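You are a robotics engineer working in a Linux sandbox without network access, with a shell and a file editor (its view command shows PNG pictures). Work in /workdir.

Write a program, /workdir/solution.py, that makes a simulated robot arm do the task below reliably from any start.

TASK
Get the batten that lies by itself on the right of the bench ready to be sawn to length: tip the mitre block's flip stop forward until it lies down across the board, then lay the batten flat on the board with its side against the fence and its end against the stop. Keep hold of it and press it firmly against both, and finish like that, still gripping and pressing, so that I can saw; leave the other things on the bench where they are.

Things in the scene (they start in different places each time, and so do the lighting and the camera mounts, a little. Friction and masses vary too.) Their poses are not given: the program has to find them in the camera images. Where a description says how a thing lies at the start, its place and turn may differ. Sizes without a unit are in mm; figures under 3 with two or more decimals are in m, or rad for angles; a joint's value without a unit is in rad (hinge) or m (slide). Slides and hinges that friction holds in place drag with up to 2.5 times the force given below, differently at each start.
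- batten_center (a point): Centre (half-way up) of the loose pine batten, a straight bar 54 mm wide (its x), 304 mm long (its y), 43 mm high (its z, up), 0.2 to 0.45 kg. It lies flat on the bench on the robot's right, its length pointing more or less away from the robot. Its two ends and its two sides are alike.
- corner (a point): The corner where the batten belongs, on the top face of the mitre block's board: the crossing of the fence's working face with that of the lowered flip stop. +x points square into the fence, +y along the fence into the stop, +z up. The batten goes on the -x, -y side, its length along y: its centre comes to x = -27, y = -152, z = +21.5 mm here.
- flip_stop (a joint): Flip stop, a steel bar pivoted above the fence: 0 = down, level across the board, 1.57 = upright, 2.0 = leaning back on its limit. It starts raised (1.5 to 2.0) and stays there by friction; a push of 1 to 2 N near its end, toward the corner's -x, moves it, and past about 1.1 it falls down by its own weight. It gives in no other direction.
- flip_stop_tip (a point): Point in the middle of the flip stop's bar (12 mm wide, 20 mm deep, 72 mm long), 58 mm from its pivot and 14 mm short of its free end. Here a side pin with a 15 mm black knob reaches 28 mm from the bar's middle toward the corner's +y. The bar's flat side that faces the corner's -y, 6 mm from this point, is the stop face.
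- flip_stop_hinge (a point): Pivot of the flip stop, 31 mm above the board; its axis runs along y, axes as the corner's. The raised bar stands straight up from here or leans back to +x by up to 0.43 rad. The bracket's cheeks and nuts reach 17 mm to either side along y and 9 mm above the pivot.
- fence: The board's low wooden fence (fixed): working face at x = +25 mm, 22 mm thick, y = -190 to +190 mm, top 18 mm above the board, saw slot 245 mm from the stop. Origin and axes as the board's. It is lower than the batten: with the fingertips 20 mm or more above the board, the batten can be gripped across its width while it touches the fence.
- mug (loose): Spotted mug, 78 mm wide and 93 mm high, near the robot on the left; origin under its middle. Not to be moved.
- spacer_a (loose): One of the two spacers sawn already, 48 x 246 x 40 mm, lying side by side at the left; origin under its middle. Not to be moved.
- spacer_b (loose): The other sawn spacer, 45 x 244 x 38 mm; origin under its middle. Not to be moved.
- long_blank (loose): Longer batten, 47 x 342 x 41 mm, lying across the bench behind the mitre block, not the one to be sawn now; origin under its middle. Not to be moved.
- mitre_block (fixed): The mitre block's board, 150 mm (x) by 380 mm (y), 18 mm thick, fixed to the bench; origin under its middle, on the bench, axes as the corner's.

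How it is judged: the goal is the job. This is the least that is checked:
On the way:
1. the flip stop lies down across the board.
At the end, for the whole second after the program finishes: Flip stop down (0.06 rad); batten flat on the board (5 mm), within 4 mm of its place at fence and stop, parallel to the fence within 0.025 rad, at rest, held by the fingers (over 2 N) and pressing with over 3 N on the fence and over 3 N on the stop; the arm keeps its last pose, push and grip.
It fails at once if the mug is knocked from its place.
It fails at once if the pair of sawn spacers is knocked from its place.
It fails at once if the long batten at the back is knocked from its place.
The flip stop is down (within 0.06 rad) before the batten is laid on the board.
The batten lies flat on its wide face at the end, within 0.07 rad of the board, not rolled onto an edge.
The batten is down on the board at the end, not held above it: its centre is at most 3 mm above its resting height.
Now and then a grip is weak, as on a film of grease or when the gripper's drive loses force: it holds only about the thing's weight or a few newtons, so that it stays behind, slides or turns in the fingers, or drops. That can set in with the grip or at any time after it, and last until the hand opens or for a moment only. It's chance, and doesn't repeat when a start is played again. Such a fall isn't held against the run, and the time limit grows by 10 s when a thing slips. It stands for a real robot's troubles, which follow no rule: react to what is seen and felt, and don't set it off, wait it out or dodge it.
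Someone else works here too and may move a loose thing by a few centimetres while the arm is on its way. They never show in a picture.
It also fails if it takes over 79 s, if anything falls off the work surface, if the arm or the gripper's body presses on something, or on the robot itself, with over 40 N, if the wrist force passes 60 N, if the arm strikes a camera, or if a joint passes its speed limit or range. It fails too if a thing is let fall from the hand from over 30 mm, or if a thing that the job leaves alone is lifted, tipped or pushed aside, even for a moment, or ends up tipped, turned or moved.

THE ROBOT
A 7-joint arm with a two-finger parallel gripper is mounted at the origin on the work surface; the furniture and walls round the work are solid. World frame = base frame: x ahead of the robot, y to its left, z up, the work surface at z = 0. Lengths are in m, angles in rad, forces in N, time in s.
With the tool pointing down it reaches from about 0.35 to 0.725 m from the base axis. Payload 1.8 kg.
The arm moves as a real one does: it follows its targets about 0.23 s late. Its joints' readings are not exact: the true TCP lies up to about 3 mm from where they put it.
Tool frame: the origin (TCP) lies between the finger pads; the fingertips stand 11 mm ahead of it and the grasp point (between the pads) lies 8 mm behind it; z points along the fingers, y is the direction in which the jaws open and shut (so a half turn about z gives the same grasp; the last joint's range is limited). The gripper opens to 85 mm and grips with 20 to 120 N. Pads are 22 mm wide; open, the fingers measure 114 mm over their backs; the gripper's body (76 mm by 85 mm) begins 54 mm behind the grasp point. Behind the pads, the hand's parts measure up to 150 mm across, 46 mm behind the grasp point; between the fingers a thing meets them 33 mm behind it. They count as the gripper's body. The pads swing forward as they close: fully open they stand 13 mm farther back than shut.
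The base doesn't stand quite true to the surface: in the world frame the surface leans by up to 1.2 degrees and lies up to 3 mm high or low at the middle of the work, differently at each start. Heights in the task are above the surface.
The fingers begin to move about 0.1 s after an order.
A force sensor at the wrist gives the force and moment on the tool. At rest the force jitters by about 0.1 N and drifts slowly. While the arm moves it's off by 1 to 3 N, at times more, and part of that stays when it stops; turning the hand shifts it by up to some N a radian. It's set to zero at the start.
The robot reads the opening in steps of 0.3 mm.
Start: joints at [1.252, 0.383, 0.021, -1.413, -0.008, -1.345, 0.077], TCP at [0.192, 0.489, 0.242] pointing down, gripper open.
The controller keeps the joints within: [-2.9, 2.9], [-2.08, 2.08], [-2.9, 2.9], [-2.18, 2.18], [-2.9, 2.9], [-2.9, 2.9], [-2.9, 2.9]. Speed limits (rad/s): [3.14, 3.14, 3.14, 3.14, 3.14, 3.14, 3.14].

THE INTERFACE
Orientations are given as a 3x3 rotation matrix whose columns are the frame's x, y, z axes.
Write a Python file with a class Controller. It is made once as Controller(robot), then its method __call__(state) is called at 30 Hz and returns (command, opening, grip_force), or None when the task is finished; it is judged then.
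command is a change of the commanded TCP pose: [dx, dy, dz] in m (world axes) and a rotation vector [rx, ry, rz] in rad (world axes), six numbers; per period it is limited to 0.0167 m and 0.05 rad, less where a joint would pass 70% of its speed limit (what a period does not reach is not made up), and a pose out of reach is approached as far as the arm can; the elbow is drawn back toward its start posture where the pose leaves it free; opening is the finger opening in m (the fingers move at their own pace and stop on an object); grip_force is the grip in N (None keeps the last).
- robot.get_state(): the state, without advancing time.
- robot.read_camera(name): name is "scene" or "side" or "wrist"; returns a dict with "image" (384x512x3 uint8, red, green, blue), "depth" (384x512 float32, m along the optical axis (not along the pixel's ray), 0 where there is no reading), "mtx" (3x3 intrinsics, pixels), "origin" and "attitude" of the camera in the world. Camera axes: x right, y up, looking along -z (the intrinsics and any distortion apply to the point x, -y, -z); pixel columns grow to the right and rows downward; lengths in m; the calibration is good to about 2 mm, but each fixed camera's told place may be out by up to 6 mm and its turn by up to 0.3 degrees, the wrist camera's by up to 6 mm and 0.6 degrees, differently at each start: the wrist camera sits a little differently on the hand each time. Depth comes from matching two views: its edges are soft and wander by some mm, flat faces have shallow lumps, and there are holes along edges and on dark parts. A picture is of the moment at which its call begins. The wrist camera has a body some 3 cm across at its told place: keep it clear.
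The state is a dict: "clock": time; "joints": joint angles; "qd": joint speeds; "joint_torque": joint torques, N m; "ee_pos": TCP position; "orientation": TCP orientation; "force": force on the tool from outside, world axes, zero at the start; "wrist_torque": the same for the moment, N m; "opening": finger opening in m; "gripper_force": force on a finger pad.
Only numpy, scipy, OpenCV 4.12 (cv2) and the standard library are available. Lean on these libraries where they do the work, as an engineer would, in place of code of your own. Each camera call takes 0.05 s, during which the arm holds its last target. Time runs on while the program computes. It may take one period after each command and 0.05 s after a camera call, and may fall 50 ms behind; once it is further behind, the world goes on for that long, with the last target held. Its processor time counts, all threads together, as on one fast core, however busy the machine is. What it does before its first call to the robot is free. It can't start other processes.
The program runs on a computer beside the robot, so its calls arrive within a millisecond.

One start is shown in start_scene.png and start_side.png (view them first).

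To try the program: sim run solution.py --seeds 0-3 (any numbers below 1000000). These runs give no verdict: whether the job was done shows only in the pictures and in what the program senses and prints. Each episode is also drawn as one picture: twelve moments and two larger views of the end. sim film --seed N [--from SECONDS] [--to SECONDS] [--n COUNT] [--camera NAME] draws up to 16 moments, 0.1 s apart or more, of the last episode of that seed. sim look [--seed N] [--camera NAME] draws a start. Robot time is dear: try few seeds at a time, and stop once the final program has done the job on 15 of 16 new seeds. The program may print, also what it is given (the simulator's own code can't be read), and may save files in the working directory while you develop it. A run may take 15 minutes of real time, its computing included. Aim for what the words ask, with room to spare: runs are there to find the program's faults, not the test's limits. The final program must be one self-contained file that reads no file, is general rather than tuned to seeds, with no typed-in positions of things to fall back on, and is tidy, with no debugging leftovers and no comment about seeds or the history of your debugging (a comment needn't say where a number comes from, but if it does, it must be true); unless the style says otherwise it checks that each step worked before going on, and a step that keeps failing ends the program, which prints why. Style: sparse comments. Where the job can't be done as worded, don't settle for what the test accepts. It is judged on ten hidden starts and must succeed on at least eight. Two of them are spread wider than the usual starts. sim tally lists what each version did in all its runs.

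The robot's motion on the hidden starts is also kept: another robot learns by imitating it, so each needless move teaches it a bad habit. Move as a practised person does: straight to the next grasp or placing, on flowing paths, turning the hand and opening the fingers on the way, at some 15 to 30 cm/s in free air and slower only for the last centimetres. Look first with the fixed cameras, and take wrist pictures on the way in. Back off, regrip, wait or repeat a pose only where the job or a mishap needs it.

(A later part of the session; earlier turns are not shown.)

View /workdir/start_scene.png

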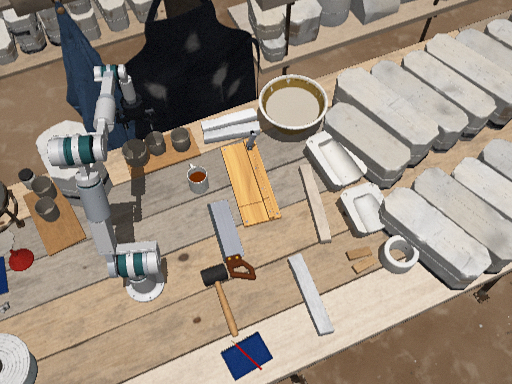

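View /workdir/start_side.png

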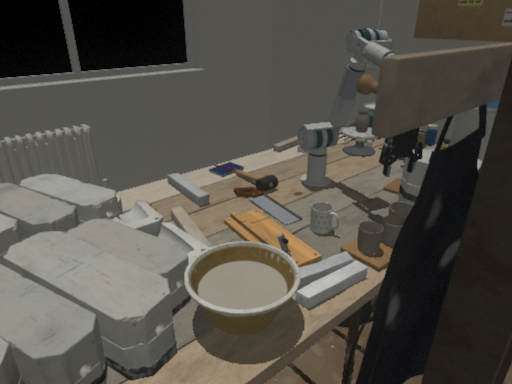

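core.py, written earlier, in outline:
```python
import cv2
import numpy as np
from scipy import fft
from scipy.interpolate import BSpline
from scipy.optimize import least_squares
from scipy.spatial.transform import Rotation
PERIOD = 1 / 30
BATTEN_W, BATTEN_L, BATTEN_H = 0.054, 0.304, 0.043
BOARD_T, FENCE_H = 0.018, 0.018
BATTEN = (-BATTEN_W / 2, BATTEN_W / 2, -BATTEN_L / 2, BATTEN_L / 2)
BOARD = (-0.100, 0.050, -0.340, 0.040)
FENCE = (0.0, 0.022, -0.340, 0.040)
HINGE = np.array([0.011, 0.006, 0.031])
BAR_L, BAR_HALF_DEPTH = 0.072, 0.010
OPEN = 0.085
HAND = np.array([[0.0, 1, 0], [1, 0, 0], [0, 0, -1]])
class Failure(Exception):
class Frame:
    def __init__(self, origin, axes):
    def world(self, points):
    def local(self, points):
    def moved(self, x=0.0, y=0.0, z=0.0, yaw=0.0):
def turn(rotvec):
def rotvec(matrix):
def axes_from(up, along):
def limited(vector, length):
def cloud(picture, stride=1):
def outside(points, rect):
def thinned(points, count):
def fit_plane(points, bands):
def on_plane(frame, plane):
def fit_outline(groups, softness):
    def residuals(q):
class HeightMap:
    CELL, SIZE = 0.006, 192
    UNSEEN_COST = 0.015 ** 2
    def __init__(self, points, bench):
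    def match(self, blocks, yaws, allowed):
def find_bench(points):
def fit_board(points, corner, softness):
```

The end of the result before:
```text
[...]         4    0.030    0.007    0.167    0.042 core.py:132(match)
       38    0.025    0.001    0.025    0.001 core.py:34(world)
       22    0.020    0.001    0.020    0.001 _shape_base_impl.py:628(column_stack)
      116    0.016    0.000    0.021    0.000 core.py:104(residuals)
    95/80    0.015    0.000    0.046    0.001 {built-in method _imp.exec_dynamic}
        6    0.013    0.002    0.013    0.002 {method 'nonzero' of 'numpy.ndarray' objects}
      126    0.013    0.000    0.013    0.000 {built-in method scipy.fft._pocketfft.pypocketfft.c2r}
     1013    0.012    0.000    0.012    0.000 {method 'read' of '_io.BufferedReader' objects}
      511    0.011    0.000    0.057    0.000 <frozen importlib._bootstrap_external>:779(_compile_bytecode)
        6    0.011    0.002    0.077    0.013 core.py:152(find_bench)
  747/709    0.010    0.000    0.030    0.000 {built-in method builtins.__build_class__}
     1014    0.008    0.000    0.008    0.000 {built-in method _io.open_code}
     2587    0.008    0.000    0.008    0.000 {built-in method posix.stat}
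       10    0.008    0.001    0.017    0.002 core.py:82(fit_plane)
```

```bash
cd /workdir; cat > probe1.py <<'E'
import sys; sys.path.insert(0,'/workdir')
from core import *
import pickle,os
class Controller:
    def __init__(s,robot):
        s.r=robot;s.job=s.run();s.log=[];s.pics=[]
    def __call__(s,st):
        s.st=st
        if not s.log: s.p=st['ee_pos'].copy();s.R=st['orientation'].copy()
        try: p,R=next(s.job)
        except StopIteration:
            pickle.dump((s.log,s.pics,s.c.__dict__,s.bt.__dict__),open('data/p%d.pkl'%int(s.c.origin[0]*1000),'wb'));return None
        dp=limited(p-s.p,0.016);dr=limited(rotvec(R@s.R.T),0.045);s.p=s.p+dp;s.R=turn(dr)@s.R
        s.log.append((st,s.p,s.R))
        return np.r_[dp,dr],0.085,60
    def go(s,F,T,every=0,wait=0):
        p0,R0=s.p,s.R;R1=F.axes@HAND;w=rotvec(R1@R0.T);n=int(T*30)
        for i in range(1,n+1+wait):
            u=min(i/n,1);u=u*u*(3-2*u)
            if every and (n+wait-i)%every==0: s.pics.append((s.r.read_camera('wrist'),s.st))
            yield p0+(F.origin-p0)*u,turn(w*u)@R0
    def run(s):
        P=cloud(s.r.read_camera('scene'));b=find_bench(P);H=HeightMap(P,b)
        s.c,e=find_board(P,H)
        e2,s.bt=H.match([(BATTEN,BATTEN_H)],np.arange(-1.57,1.57,0.1),lambda p:p[...,1]<0)
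        yield from s.go(s.c.moved(0.02,0,0.13),2.2,10,20)
        yield from s.go(s.bt.moved(0,0,0.16),2.6,10,0)
        yield from s.go(s.bt.moved(0,0,0.06),1.0,10,20)
E
sim run probe1.py --seeds 0-1; ls data pics
```

```text
seed 0: ran (10.43 s, 0.85 s of it while the program computed)
  peaks (forces smoothed over 0.04 s; joint_speed as a share of its limit): {'wrist_N': 1.33, 'joint_speed': 0.22}
seed 1: ran (9.58 s)
  peaks (forces smoothed over 0.04 s; joint_speed as a share of its limit): {'wrist_N': 1.64, 'joint_speed': 0.29}
seed 0 drawn, picture: /workdir/pics/film_4_0.png
seed 1 drawn, picture: /workdir/pics/film_4_1.png
2 run
data:
g0_886.pkl
g1_885.pkl
p555.pkl
p629.pkl

pics:
film_4_0.png
film_4_1.png
look_1.png
look_10.png
look_11.png
look_12.png
look_2.png
look_3.png
look_4.png
look_5.png
look_6.png
look_7.png
look_8.png
look_9.png
t.png
u.png
v.png
```

```bash
cd /workdir; cat > t2.py <<'E'
from core import *
import pickle,glob,time
np.set_printoptions(precision=1,suppress=True,linewidth=170)
out=[];ims=[]
for f in sorted(glob.glob('data/p*')):
    log,pics,c,bt=pickle.load(open(f,'rb'));c=Frame(**c)
    for st,p,R in log[::6]:
        print('%.2f'%st['clock'],(p-st['ee_pos'])*1000,rotvec(R@st['orientation'].T)*1000,st['force'],st['wrist_torque']*100)
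    c0=c
    for i,(pic,st) in enumerate(pics[:15]):
        t=time.process_time()
        P=cloud(pic,2);r=fit_board(P,c,0.0015)
        if r: c=r;print(i,c0.local(c.origin)*1000,rotvec(c0.axes.T@c.axes)*1000,time.process_time()-t, (pic['origin']-st['ee_pos'])@st['orientation']*1000)
        if i==8: c8=c
    P=c8.local(cloud(pics[8][0]))*1000
    P=P[(P[:,0]>-110)&(P[:,0]<80)&(P[:,1]>-60)&(P[:,1]<60)&(P[:,2]<110)]
    row=[]
    for a,b,m in((0,2,abs(P[:,1]-6)<30),(1,2,P[:,0]>-10),(0,1,P[:,2]>8),(0,1,P[:,2]>-8)):
        im=np.full((560,480,3),255,np.uint8)
        for g in range(-70,171,10):
            cv2.line(im,(160+g*4,0),(160+g*4,560),(200,200,255) if g else (0,0,255));cv2.line(im,(0,440-g*4),(480,440-g*4),(200,200,255) if g else (0,0,255))
        u=(P[m,a]*4+160).astype(int);v=(440-P[m,b]*4).astype(int);k=(u>=0)&(u<480)&(v>=0)&(v<560)
        im[v[k],u[k]]=0;row.append(im)
    out.append(np.hstack(row))
    ims+= [np.hstack([pics[i][0]['image'][:,:,::-1] for i in ii]) for ii in ((3,5,8,11),(13,15,17,-1))]
cv2.imwrite('pics/t.png',np.vstack(out));cv2.imwrite('pics/u.png',np.vstack(ims))
E
OMP_NUM_THREADS=1 python3 t2.py
```

View /workdir/pics/t.png

View /workdir/pics/u.png

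```text
0.00 [ 0.3 -0.2 -0.1] [0.  0.  0.4] [0. 0. 0.] [ 0.3 -0.7  0.2]
0.30 [ 9.  -6.5 -3.4] [-0.1  3.3 11.8] [-0.1  0.3  0.2] [ 0.8 -0.2  0.5]
0.50 [ 23.8 -17.1  -8.3] [-0.7  7.  38.5] [-0.1  1.   0.8] [ 1.2  0.3 -0.8]
0.75 [ 31.8 -22.8 -10.7] [ 1.8 12.4 53.9] [ 0.8  0.9 -1. ] [-0.5 -2.5 -0.1]
0.95 [ 47.9 -33.4 -15. ] [-0.8 11.8 71.8] [0.6 0.7 0. ] [ 1.3 -1.3 -0. ]
1.20 [ 50.  -33.8 -17.9] [-0.4 14.8 74. ] [ 0.9  0.6 -0.2] [-1.1 -3.5  0.3]
1.45 [ 47.8 -29.  -14.4] [ 6.2  9.4 66.9] [ 2.5  1.6 -0.7] [ 0.1 -4.4 -0.4]
1.65 [ 55.1 -32.8 -16.4] [ 6.4 10.  79. ] [ 0.6  1.9 -0.1] [-2.8 -3.2 -1.9]
1.90 [ 41.4 -24.2 -13.8] [ 1.7 12.9 70.7] [2.1 1.6 0.9] [ 1.7 -4.3 -1.8]
2.10 [ 40.3 -23.7 -13.3] [ 3.3 11.1 60.3] [1.6 1.6 0.3] [-1.  -4.2 -1.1]
2.35 [20.5 -9.4 -9.3] [ 3.9 16.  40.7] [2.3 1.  0.4] [-6.2 -7.2 -1.8]
2.60 [ 2.2  1.6 -4.5] [ 2.5 14.1 16.2] [ 1.9  1.5 -0. ] [-4.7 -6.6 -1.6]
2.80 [-3.8  2.5 -1.6] [-1.  10.7  4.4] [1.5 1.9 0.2] [-0.7 -3.9 -1.2]
3.05 [-5.2  2.  -0.8] [-0.9 10.2 -0. ] [1.5 1.7 0.1] [ 0.5 -3.6 -1. ]
3.25 [-4.4 -0.5 -0.6] [-2.8  9.2 -3.4] [ 2.1  2.6 -0.3] [ 3.9 -3.  -2. ]
3.50 [-7.4 -3.6 -0.6] [ 0.3 10.3 -3.1] [ 1.8  2.  -0. ] [-1.  -4.4 -1.9]
3.75 [-11.8 -20.4   1.6] [ -1.1   8.1 -10.1] [ 2.6  2.3 -0.3] [ 1.6 -2.8 -1.7]
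3.95 [-16.3 -38.8   0.9] [ -1.    9.7 -18.6] [ 0.9  1.8 -1.3] [ 2.2 -3.9 -1.3]
4.20 [-18.8 -49.    0.5] [  0.    8.9 -22.3] [1.6 1.4 0.1] [ 0.6 -4.2 -2.1]
4.45 [-20.6 -51.3   0. ] [  1.1  10.7 -23.5] [1.3 1.3 0.7] [-0.9 -3.5 -1.6]
4.65 [-23.5 -66.8   0.4] [  1.2   7.1 -29.6] [2.6 0.8 0.4] [ 1.4 -4.6 -1.3]
4.90 [-22.6 -59.5   0.1] [  4.3   6.8 -22.4] [ 1.1  0.9 -0.2] [-4.2 -2.  -0.9]
5.10 [-25.2 -75.1   0.5] [ -5.3   8.3 -31.3] [ 1.8  4.  -0.4] [13.7 -5.4 -2.1]
5.35 [-22.1 -61.7   0.2] [ -0.6   8.4 -21.1] [1.3 0.8 0.1] [ 4.7 -4.3 -1.1]
5.60 [-16.4 -49.3  -0.6] [  0.7   7.9 -18.7] [ 1.3  2.1 -0.5] [-0.6 -3.7  0.4]
5.80 [-15.5 -48.8  -0.8] [  0.5   7.5 -18.3] [ 1.4  1.1 -0.3] [-0.5 -2.3 -1.1]
6.05 [ -9.5 -27.1  -1.3] [ 5.4  7.6 -6.8] [ 1.3 -0.8  0.5] [-7.3  1.2 -0.4]
6.25 [ -8.9 -16.   -1.1] [ 1.5 10.8 -1.9] [1.3 1.7 0.8] [-0.9 -3.6 -0.5]
6.50 [-6.7 -0.7 -7.8] [ 1.6 10.6  1.7] [1.6 0.5 0.1] [-1.  -3.6 -1.7]
6.75 [ -9.2   3.9 -22.3] [ 6.  16.4  0.8] [1.8 0.5 0.4] [-3.  -4.8 -0.3]
6.95 [ -6.9   3.  -33.5] [1.7 9.6 1.1] [0.5 1.2 0.7] [-0.1 -3.2 -0.9]
7.20 [ -6.6   2.9 -28.5] [1.1 9.  1.4] [ 0.7  1.  -0.1] [ 0.4 -2.6 -1.8]
7.40 [ -6.4   3.1 -20.2] [1.5 9.4 1.3] [1.3 0.5 0. ] [ 0.6 -3.1 -0.7]
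7.65 [-6.   3.  -4.5] [1.8 9.5 0.9] [1.4 0.5 0. ] [-0.2 -2.2 -1.1]
7.90 [-6.   3.1 -1.3] [ 2.1 10.   1.4] [1.4 0.8 0.3] [ 0.6 -3.2 -1. ]
8.10 [-6.   3.  -0.7] [1.9 9.9 1.5] [1.3 0.7 0.6] [-0.3 -3.6 -0.7]
2 [-7.7 -6.  -1.1] [-0.  -0.  10.2] 0.012006397000000002 [  67.    14.3 -132.9]
3 [-7.1 -7.5 -0.5] [-0.   0.  16.9] 0.011293194000000006 [  67.    14.3 -132.9]
4 [-7.3 -8.9 -0.4] [-0.  -0.   4.9] 0.012782026000000002 [  67.    14.3 -132.9]
5 [ -7.2 -10.5  -0.3] [-0.   0.   9.4] 0.012336263999999986 [  67.    14.3 -132.9]
6 [ -7.6 -11.3  -0.3] [-0.  0.  7.] 0.011167154999999929 [  67.    14.3 -132.9]
7 [ -7.4 -11.5  -0.4] [-0.   0.   2.9] 0.011178060999999961 [  67.    14.3 -132.9]
8 [ -7.5 -11.5  -0.4] [-0.   0.   7.1] 0.012135043999999984 [  67.    14.3 -132.9]
9 [ -7.8 -11.4  -0.4] [-0.   0.   9.8] 0.010978851999999928 [  67.    14.3 -132.9]
10 [ -7.9 -11.5  -0.5] [-0.   0.   4.5] 0.009640651 [  67.    14.3 -132.9]
11 [-8.2 -8.2 -0.7] [-0.   0.   4.9] 0.011204321000000017 [  67.    14.3 -132.9]
12 [ -8.7 -11.4  -1.1] [-0.   0.   2.3] 0.011292746999999936 [  67.    14.3 -132.9]
13 [ -9.7 -14.7  -1.6] [-0.   0.   3.7] 0.014957388000000016 [  67.    14.3 -132.9]
14 [-10.7 -11.2  -2.2] [-0.  -0.   3.6] 0.010326679999999921 [  67.    14.3 -132.9]
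0.00 [ 0.3 -0.1 -0.1] [ 0.  -0.   0.1] [0. 0. 0.] [-0.2 -0.1 -0.3]
1.15 [13.7 -6.5 -2.7] [-0.3 -1.7  4.8] [-0.9  0.3 -0.2] [2.1 8.1 0.2]
1.35 [ 30.5 -15.9  -8.4] [-0.5  5.5 16.7] [-0.9  0.6 -0.4] [2.5 5.4 0.3]
1.60 [ 39.9 -20.1 -13. ] [-1.  11.8 25.6] [-0.1  1.   0.1] [ 0.4  0.8 -0.3]
1.80 [ 59.5 -29.8 -16.3] [-1.1 10.5 29.6] [-1.   0.6 -0.1] [0.4 1.8 0.3]
2.05 [ 62.  -27.8 -14.9] [ 6.   9.1 36.1] [ 0.8 -0.   0.1] [-1.2  0.6 -0.2]
2.30 [ 57.3 -26.5 -14. ] [ 6.4  9.9 33.2] [-0.   1.5  0.4] [ 3.  -1.9 -0.3]
2.50 [ 65.6 -29.1 -15.9] [ 7.2  9.5 40.5] [-1.  -0.2 -0.4] [-2.9  1.7  0. ]
2.75 [ 51.1 -21.  -13.5] [ 6.7 10.8 39.5] [-0.3  0.9 -1.3] [-1.3  3.8 -0.1]
2.95 [ 49.7 -21.7 -13. ] [ 8.1  9.  30.8] [-0.3  0.3  0.6] [ 0.   3.  -0.3]
3.20 [26.8 -7.4 -9. ] [10.1 13.  28.5] [-0.8 -1.3 -0.2] [-6.7  1.4  0.9]
3.45 [ 5.5  2.2 -4.5] [ 5.6 11.1 20.1] [-1.1  0.3  0.4] [1.2 3.6 0.1]
3.65 [-1.9  3.2 -1.9] [ 3.   8.8 13.4] [-1.2  0.3 -0.5] [0.  2.7 0.5]
3.90 [-1.8 -1.9 -0.7] [-0.6  6.3  5. ] [-1.4  0.7 -0.4] [5.9 6.9 1.5]
4.10 [-3.9  2.  -0.6] [4.2 8.4 7.4] [-1.1  0.2 -0.1] [0.8 4.1 0.1]
4.35 [-6.3 -3.5 -0.5] [3.4 8.2 8. ] [-1.   0.2 -0.2] [1.1 4.3 0.6]
4.60 [-11.5 -17.5   1.9] [4.8 6.3 5.4] [-0.5  0.6 -0. ] [0.8 2.1 0. ]
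4.80 [-17.  -35.4   0.8] [3.  7.1 1.4] [-1.1  0.4 -0.5] [1.3 3.3 0.2]
5.05 [-21.  -45.4   0.4] [2.5 7.6 0.3] [-0.8  0.5 -0.1] [4.1 1.4 0.5]
5.30 [-22.5 -47.   -0.2] [ 5.   7.6 -0.3] [-0.1 -0.1 -0.6] [ 0.1  3.3 -0.4]
5.50 [-27.1 -62.6   0. ] [ 2.1  6.3 -2.8] [-1.7  0.5 -0.1] [5.7 4.  0.2]
5.75 [-26.2 -55.3  -0.5] [6.1 5.6 1.7] [-0.6 -0.4  0.4] [-0.2  3.7  0.4]
5.95 [-28.7 -65.4  -0.4] [ 5.6  5.4 -4.1] [0.3 0.1 0.6] [-0.9  3.5  0.6]
6.20 [-25.5 -53.3  -0.7] [8.  5.3 3.3] [-0.6 -0.5  0.6] [-4.9  1.1  0.9]
6.45 [-21.3 -44.   -0.8] [6.8 5.1 0.1] [-1.   0.1 -0.1] [-3.   4.2  0. ]
6.65 [-19.8 -42.   -0.7] [5.  4.2 4.4] [-0.  -0.1 -0.5] [-0.8  3.4  0.8]
6.90 [-13.8 -24.9  -0.7] [4.2 7.1 9.3] [-1.   0.1  1.4] [0.1 2.5 0.5]
7.10 [ -8.7 -15.2  -0.9] [5.1 6.1 6.5] [-0.8  0.2  0.6] [-3.9  5.8  1.2]
7.35 [-3.7  0.7 -8.2] [ 5.3  6.8 12.2] [-0.2 -0.2  0.6] [-4.6  2.7  0.3]
7.60 [ -7.8   2.6 -22.1] [ 6.9 15.9  8.6] [-0.1  0.3 -0. ] [-0.6 -0.4 -1.2]
7.80 [ -5.6   2.  -33.3] [5.3 8.5 6. ] [-0.3  0.6  0.5] [-1.2  2.9 -0. ]
8.05 [ -4.7   2.9 -28.4] [5.  6.9 7.9] [-0.5  0.9 -0.4] [-0.5  1.4 -0.7]
8.25 [ -4.4   3.  -20. ] [4.6 7.2 8.8] [-0.5 -0.4  0.2] [-0.9  3.2 -0.5]
8.50 [-4.2  2.6 -4.4] [4.2 7.3 8.9] [-0.2  0.4 -0.1] [-0.1  2.8  0.4]
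8.75 [-4.3  2.4 -1.2] [3.8 8.2 9.5] [-0.5  0.2 -0.1] [-0.2  2.   0.3]
8.95 [-4.2  2.5 -0.7] [4.1 8.  9.4] [-0.9  0.3  0.2] [-0.1  2.7  0.3]
3 [ 3.7 -7.5 -0.7] [-0.   0.   2.6] 0.01726407699999999 [  67.    14.3 -132.9]
4 [ 4.2 -8.2  0.5] [0.  0.  2.9] 0.013024088999999961 [  67.    14.3 -132.9]
5 [ 4.3 -9.   1.2] [-0.   0.   1.8] 0.012233324999999962 [  67.    14.3 -132.9]
6 [ 4.2 -9.2  1.7] [-0.   0.   2.5] 0.010235193999999948 [  67.    14.3 -132.9]
7 [ 4.1 -9.3  1.9] [-0.   0.   5.4] 0.010890807000000002 [  67.    14.3 -132.9]
8 [ 4.1 -9.4  1.8] [-0.   0.   3.5] 0.010533111999999956 [  67.    14.3 -132.9]
9 [ 4.4 -9.4  1.8] [-0.   0.   1.4] 0.00992687400000003 [  67.    14.3 -132.9]
10 [ 4.  -9.2  1.7] [-0.  0.  2.] 0.009949908000000063 [  67.    14.3 -132.9]
11 [ 3.4 -6.4  1.5] [-0.   0.   5.7] 0.015089161000000018 [  67.    14.3 -132.9]
12 [  2.8 -15.6   1.2] [-0.  0.  5.] 0.013502236999999973 [  67.    14.3 -132.9]
13 [  1.9 -14.7   0.9] [-0.   0.   6.2] 0.011962773000000038 [  67.    14.3 -132.9]
14 [  3.8 -11.9   0.5] [-0.   0.  -3.3] 0.012492751000000024 [  67.    14.3 -132.9]
```

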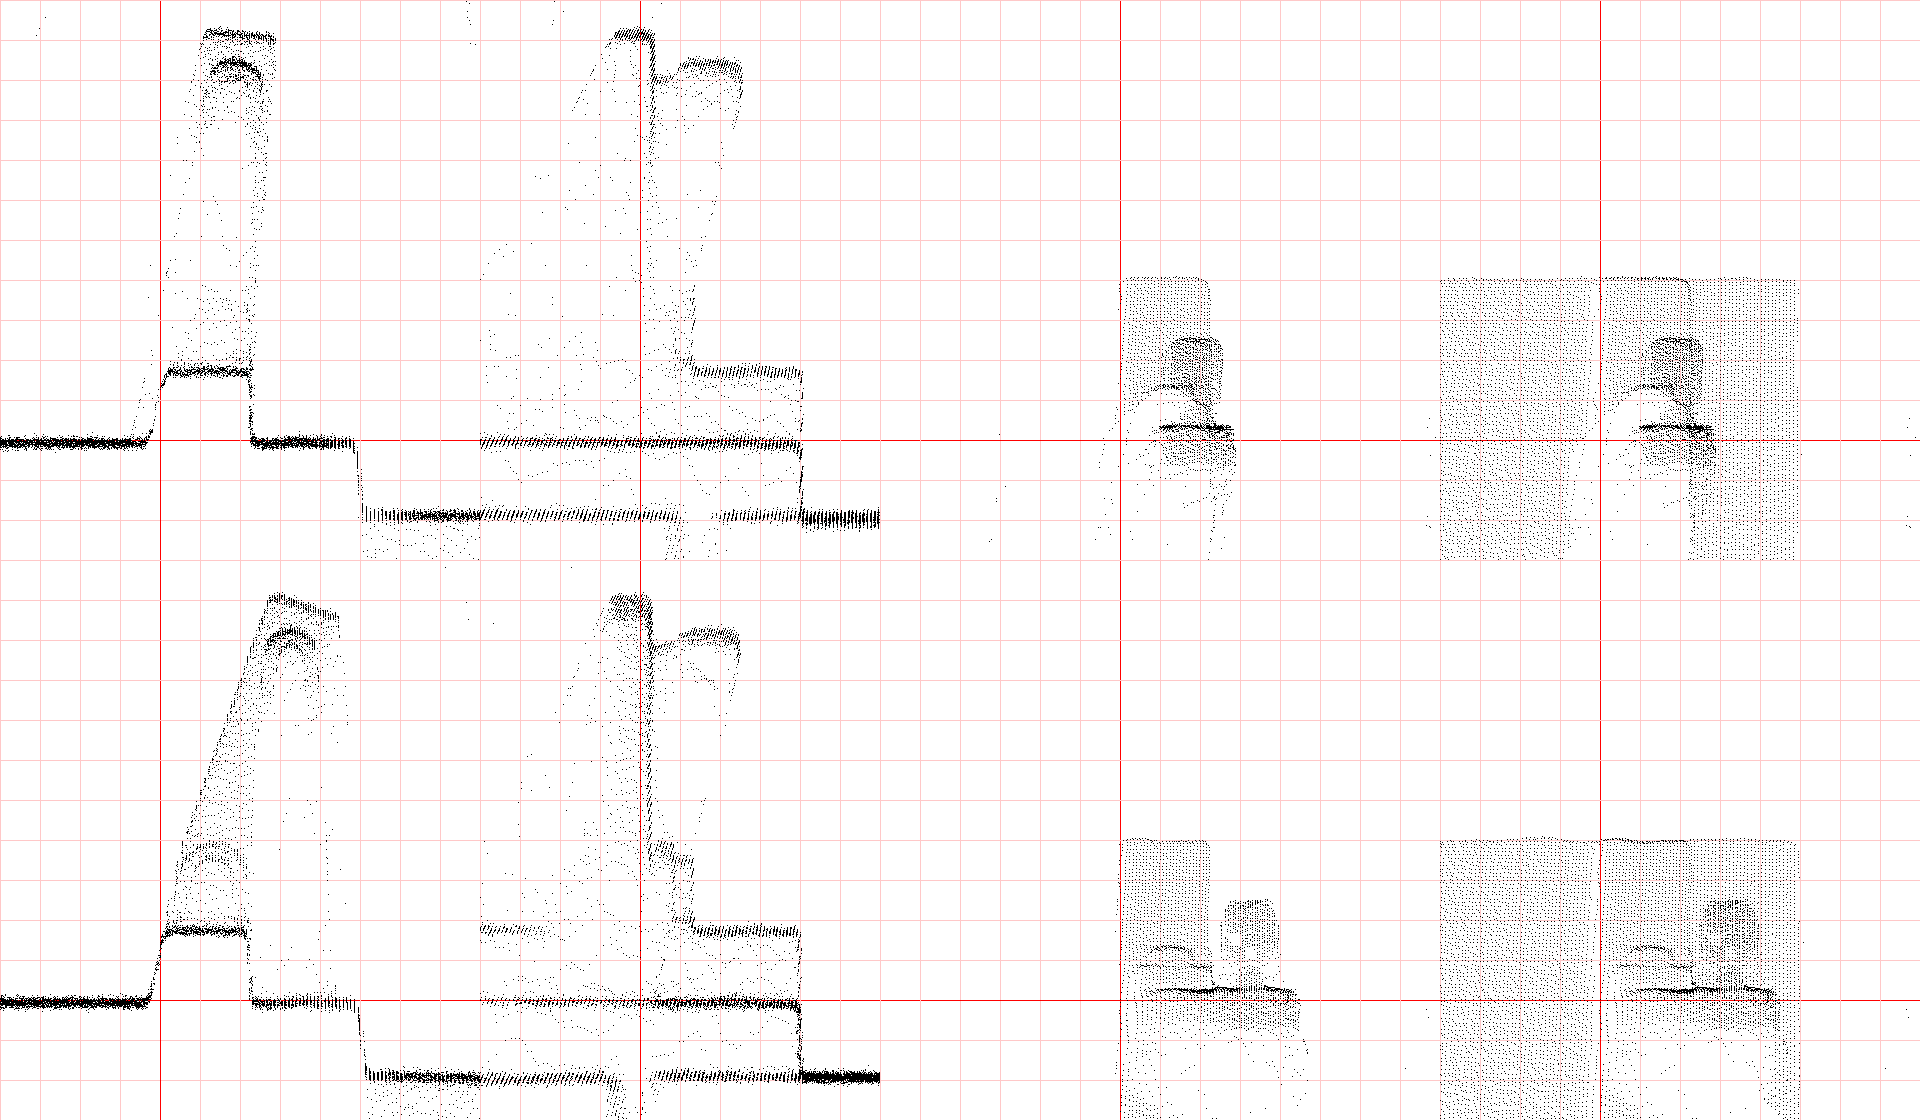

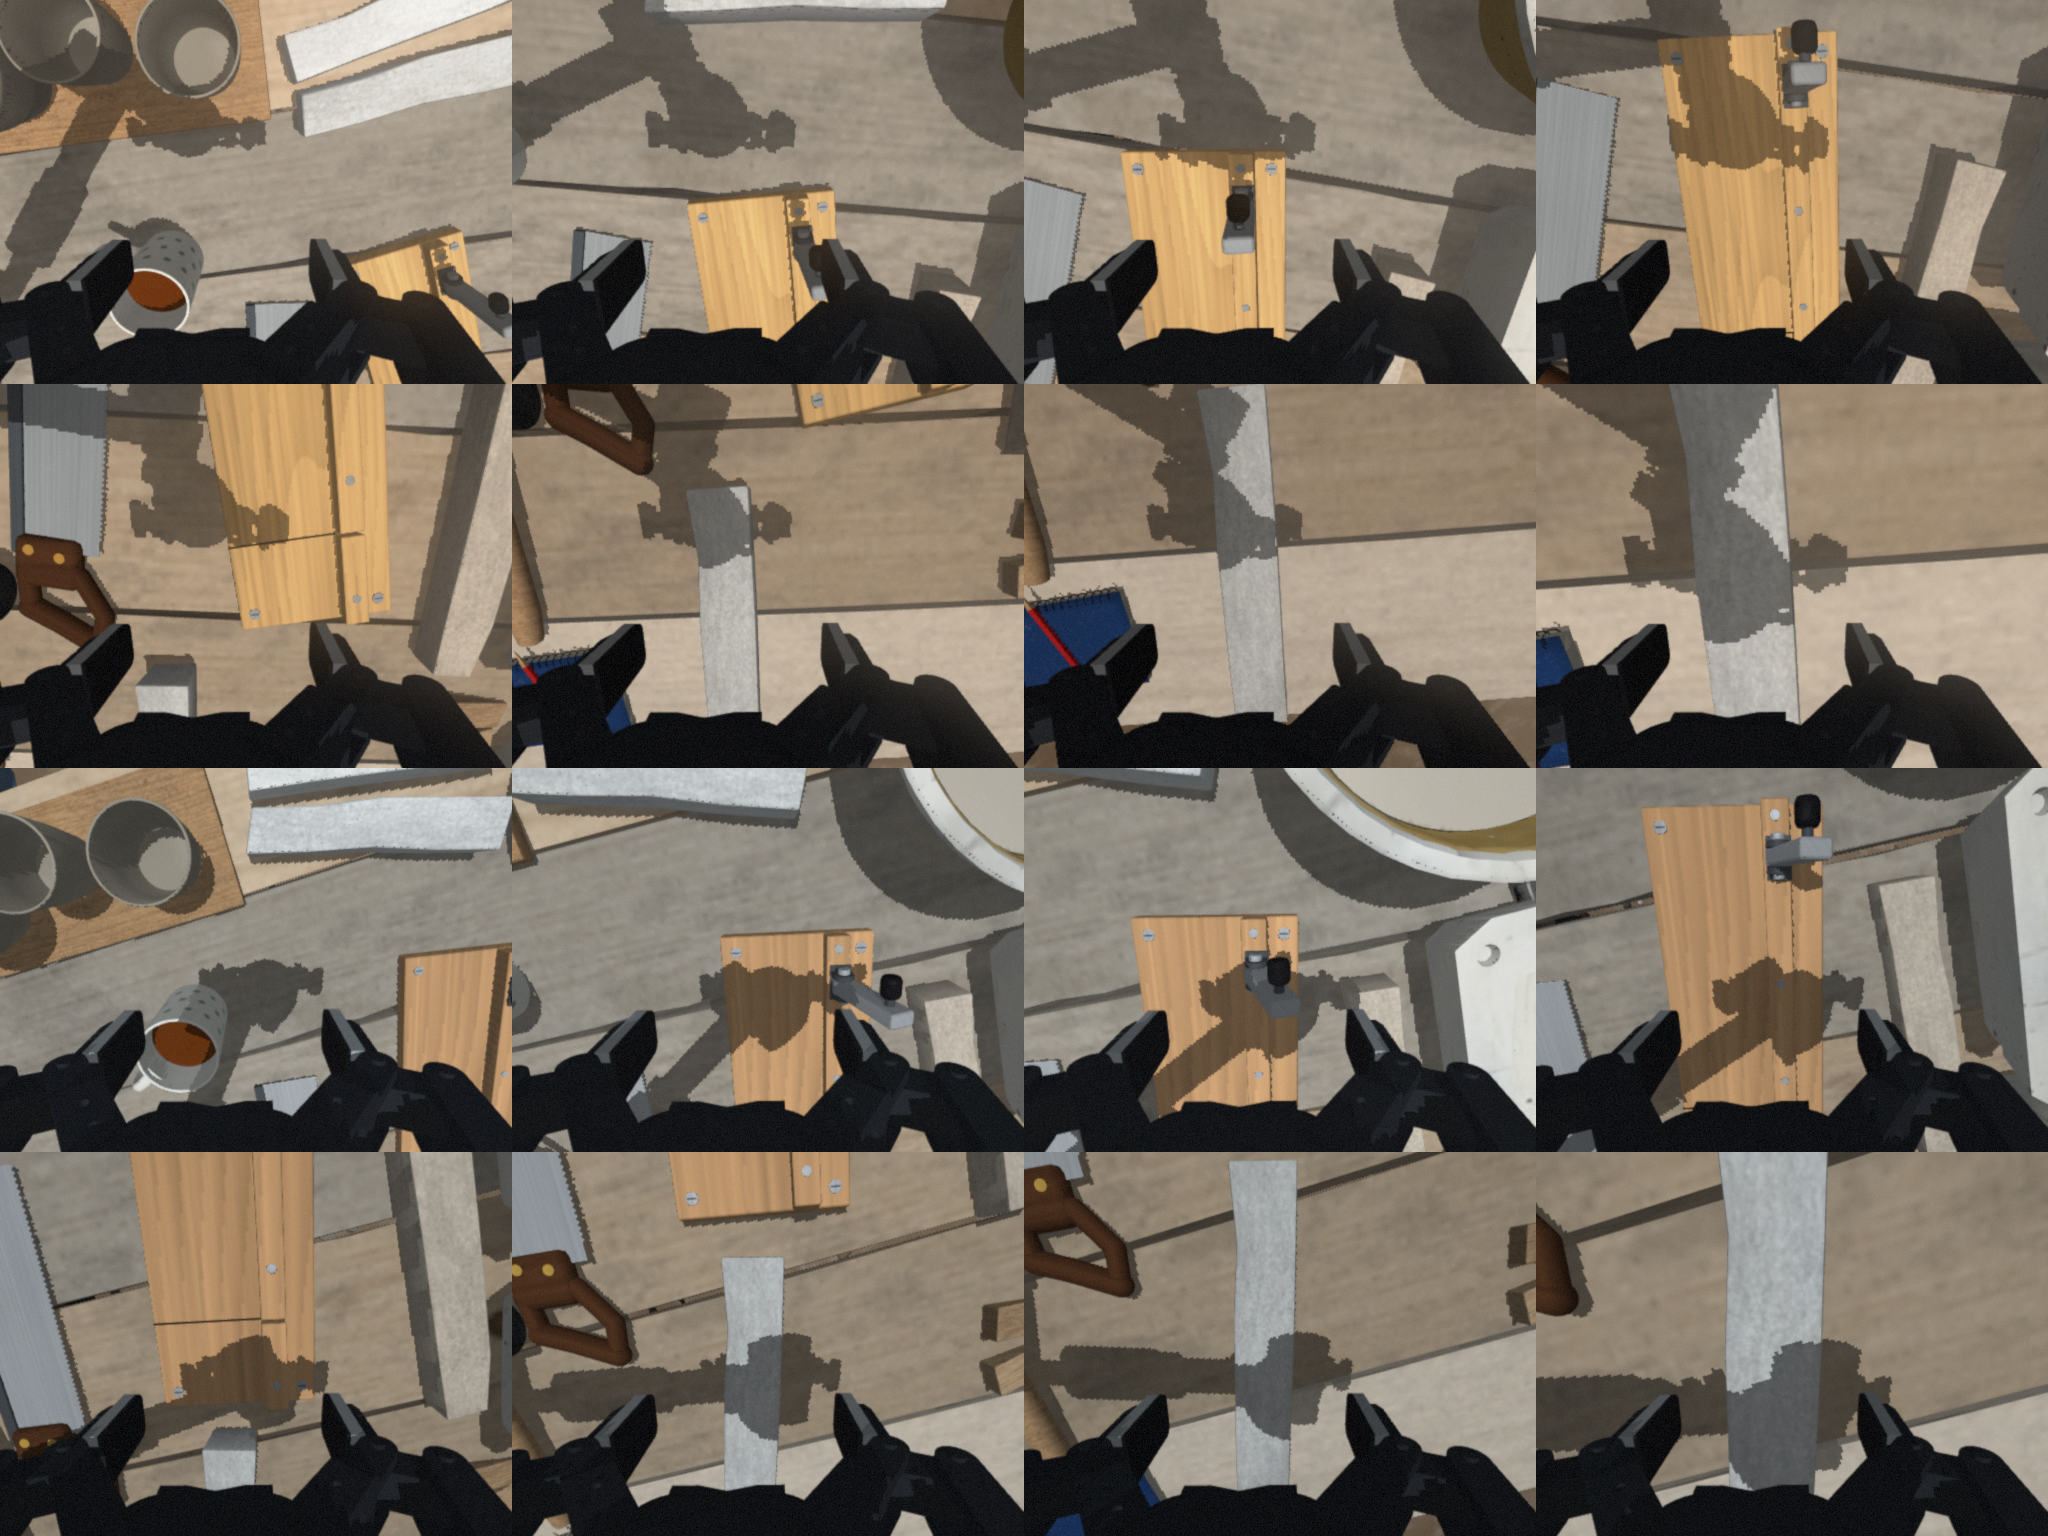

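```bash
cd /workdir; cat > t3.py <<'E'
from core import *
import pickle,glob,time
np.set_printoptions(precision=1,suppress=True,linewidth=170)
out=[]
for f in sorted(glob.glob('data/p*')):
    log,pics,c,bt=pickle.load(open(f,'rb'));bt=Frame(**bt)
    for st,p,R in log[:9]:
        print('%.2f'%st['clock'],(p-log[0][1])*1000,(st['ee_pos']-log[0][1])*1000,rotvec(st['orientation']@log[0][2].T)*1000,st['joints']*1000)
    t=np.array([l[0]['clock'] for l in log]);m=np.array([l[0]['ee_pos'] for l in log]);c=np.array([l[1] for l in log])
    T=np.arange(t[2],t[-1],0.002);ci=c[np.searchsorted(t,T,side='right')-1]
    from scipy.signal import lfilter
    res=[]
    for d in np.arange(0,0.2,0.01):
      for tau in np.arange(0.02,0.2,0.005):
       for n in (1,2):
        a=0.002/tau;y=ci-ci[0]
        for _ in range(n): y=lfilter([a],[1,a-1],y,axis=0)
        y=np.array([np.interp(t-d,T,y[:,k]) for k in range(3)]).T+ci[0]
        e=(m-y)[30:];res.append((e.std(0).sum()*1000,d,tau,n))
    print(sorted(res)[:3])
    for i in (15,16,-1):
        P=bt.local(cloud(pics[i][0]))*1000
        P=P[(abs(P[:,0])<45)&(abs(P[:,1])<180)&(P[:,2]<55)&(P[:,2]>8)]
        im=np.full((270,1080,3),255,np.uint8)
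        col=cv2.applyColorMap(np.clip((P[:,2]-30)/20*255,0,255).astype(np.uint8)[:,None],cv2.COLORMAP_TURBO)[:,0]
        for k in np.argsort(P[:,2]): cv2.circle(im,(int(P[k,1]*3+540),int(P[k,0]*3+135)),1,col[k].tolist(),-1)
        cv2.rectangle(im,(540-456,135-81),(540+456,135+81),0);out.append(im)
cv2.imwrite('pics/t.png',np.hstack([np.vstack(out[:3]),np.vstack(out[3:])]))
E
OMP_NUM_THREADS=1 python3 t3.py
```

View /workdir/pics/t.png

```text
0.00 [0. 0. 0.] [-0.3  0.2  0.1] [-0.  -0.  -0.4] [ 1255.5   383.4    26.3 -1413.8     0.1 -1342.6    81.5]
0.08 [ 0.8 -0.5 -0.2] [0.6 0.  0.3] [-0.3 -2.3 -0.2] [ 1255.3   383.3    26.1 -1413.5    -2.2 -1342.6    81.5]
0.12 [ 2.1 -1.3 -0.5] [0.2 0.1 0.2] [-0.1 -1.5 -0.2] [ 1255.5   383.4    26.2 -1413.5    -1.4 -1342.6    81.5]
0.15 [ 3.9 -2.4 -0.9] [-0.3  0.3  0.2] [ 0.4 -0.  -0.4] [ 1255.5   383.3    26.3 -1413.4     0.1 -1342.6    81.5]
0.18 [ 6.1 -3.8 -1.4] [-0.2  0.3  0.2] [ 0.2 -0.2  0.9] [ 1255.5   383.4    26.3 -1413.5    -0.1 -1342.7    80.3]
0.22 [ 8.8 -5.5 -2. ] [0.2 0.2 0.2] [ 0.3 -0.6  2.3] [ 1254.9   383.3    26.3 -1413.5    -0.4 -1342.6    78.4]
0.30 [12.  -7.5 -2.7] [ 3.  -1.   0.7] [ 0.2 -3.2  5.2] [ 1251.4   382.6    25.  -1413.5    -2.4 -1342.7    71.1]
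0.33 [15.6 -9.8 -3.5] [ 5.  -1.7  1. ] [ 0.  -5.3  6. ] [ 1249.4   382.3    23.9 -1413.5    -4.1 -1342.5    67.6]
0.37 [ 19.6 -12.3  -4.4] [ 6.9 -2.3  1.2] [ 0.8 -6.4  6.9] [ 1246.8   382.     22.8 -1413.4    -4.6 -1341.8    63.3]
[(np.float64(3.6606726389107394), np.float64(0.09), np.float64(0.07500000000000001), 2), (np.float64(3.660980167546587), np.float64(0.1), np.float64(0.07), 2), (np.float64(3.668234154013677), np.float64(0.13), np.float64(0.11000000000000003), 1)]
0.00 [0. 0. 0.] [-0.3  0.1  0.1] [-0.   0.  -0.1] [ 1253.    383.3    25.9 -1413.7    -1.2 -1342.1    71.2]
0.93 [ 0.9 -0.4 -0.2] [-0.3  0.2  0.1] [ 0.2 -0.1 -0.1] [ 1253.    383.3    25.9 -1413.5    -1.2 -1342.1    71.2]
0.97 [ 2.5 -1.2 -0.5] [-0.3  0.2  0.1] [ 0.2 -0.1 -0.1] [ 1253.1   383.3    25.8 -1413.5    -1.3 -1342.1    71.2]
1.00 [ 4.6 -2.2 -0.8] [-0.3  0.2  0.1] [ 0.2 -0.1 -0.1] [ 1253.1   383.3    25.8 -1413.5    -1.3 -1342.1    71.2]
1.03 [ 7.2 -3.4 -1.3] [-0.3  0.2  0.1] [ 0.2 -0.1 -0.1] [ 1253.    383.3    25.9 -1413.5    -1.2 -1342.1    71.2]
1.07 [10.4 -4.9 -1.9] [-0.3  0.2  0.1] [ 0.2 -0.1 -0.2] [ 1253.1   383.3    25.8 -1413.5    -1.2 -1342.1    71.2]
1.15 [14.2 -6.7 -2.6] [ 0.5 -0.2  0.1] [0.7 1.4 0.5] [ 1251.3   383.3    24.7 -1413.5     0.9 -1342.1    67.4]
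1.18 [18.4 -8.7 -3.4] [ 2.4 -1.1  0.1] [-0.7 -1.   0.7] [ 1249.5   383.4    23.8 -1413.5    -1.7 -1342.6    65. ]
1.22 [ 23.1 -10.9  -4.3] [ 5.  -1.9  0.4] [-0.6 -4.1  0.4] [ 1246.9   383.2    22.4 -1413.4    -4.1 -1341.8    62. ]
[(np.float64(3.6578245690696773), np.float64(0.1), np.float64(0.07), 2), (np.float64(3.6617292228663656), np.float64(0.14), np.float64(0.10000000000000002), 1), (np.float64(3.6653226009538082), np.float64(0.09), np.float64(0.07500000000000001), 2)]
```

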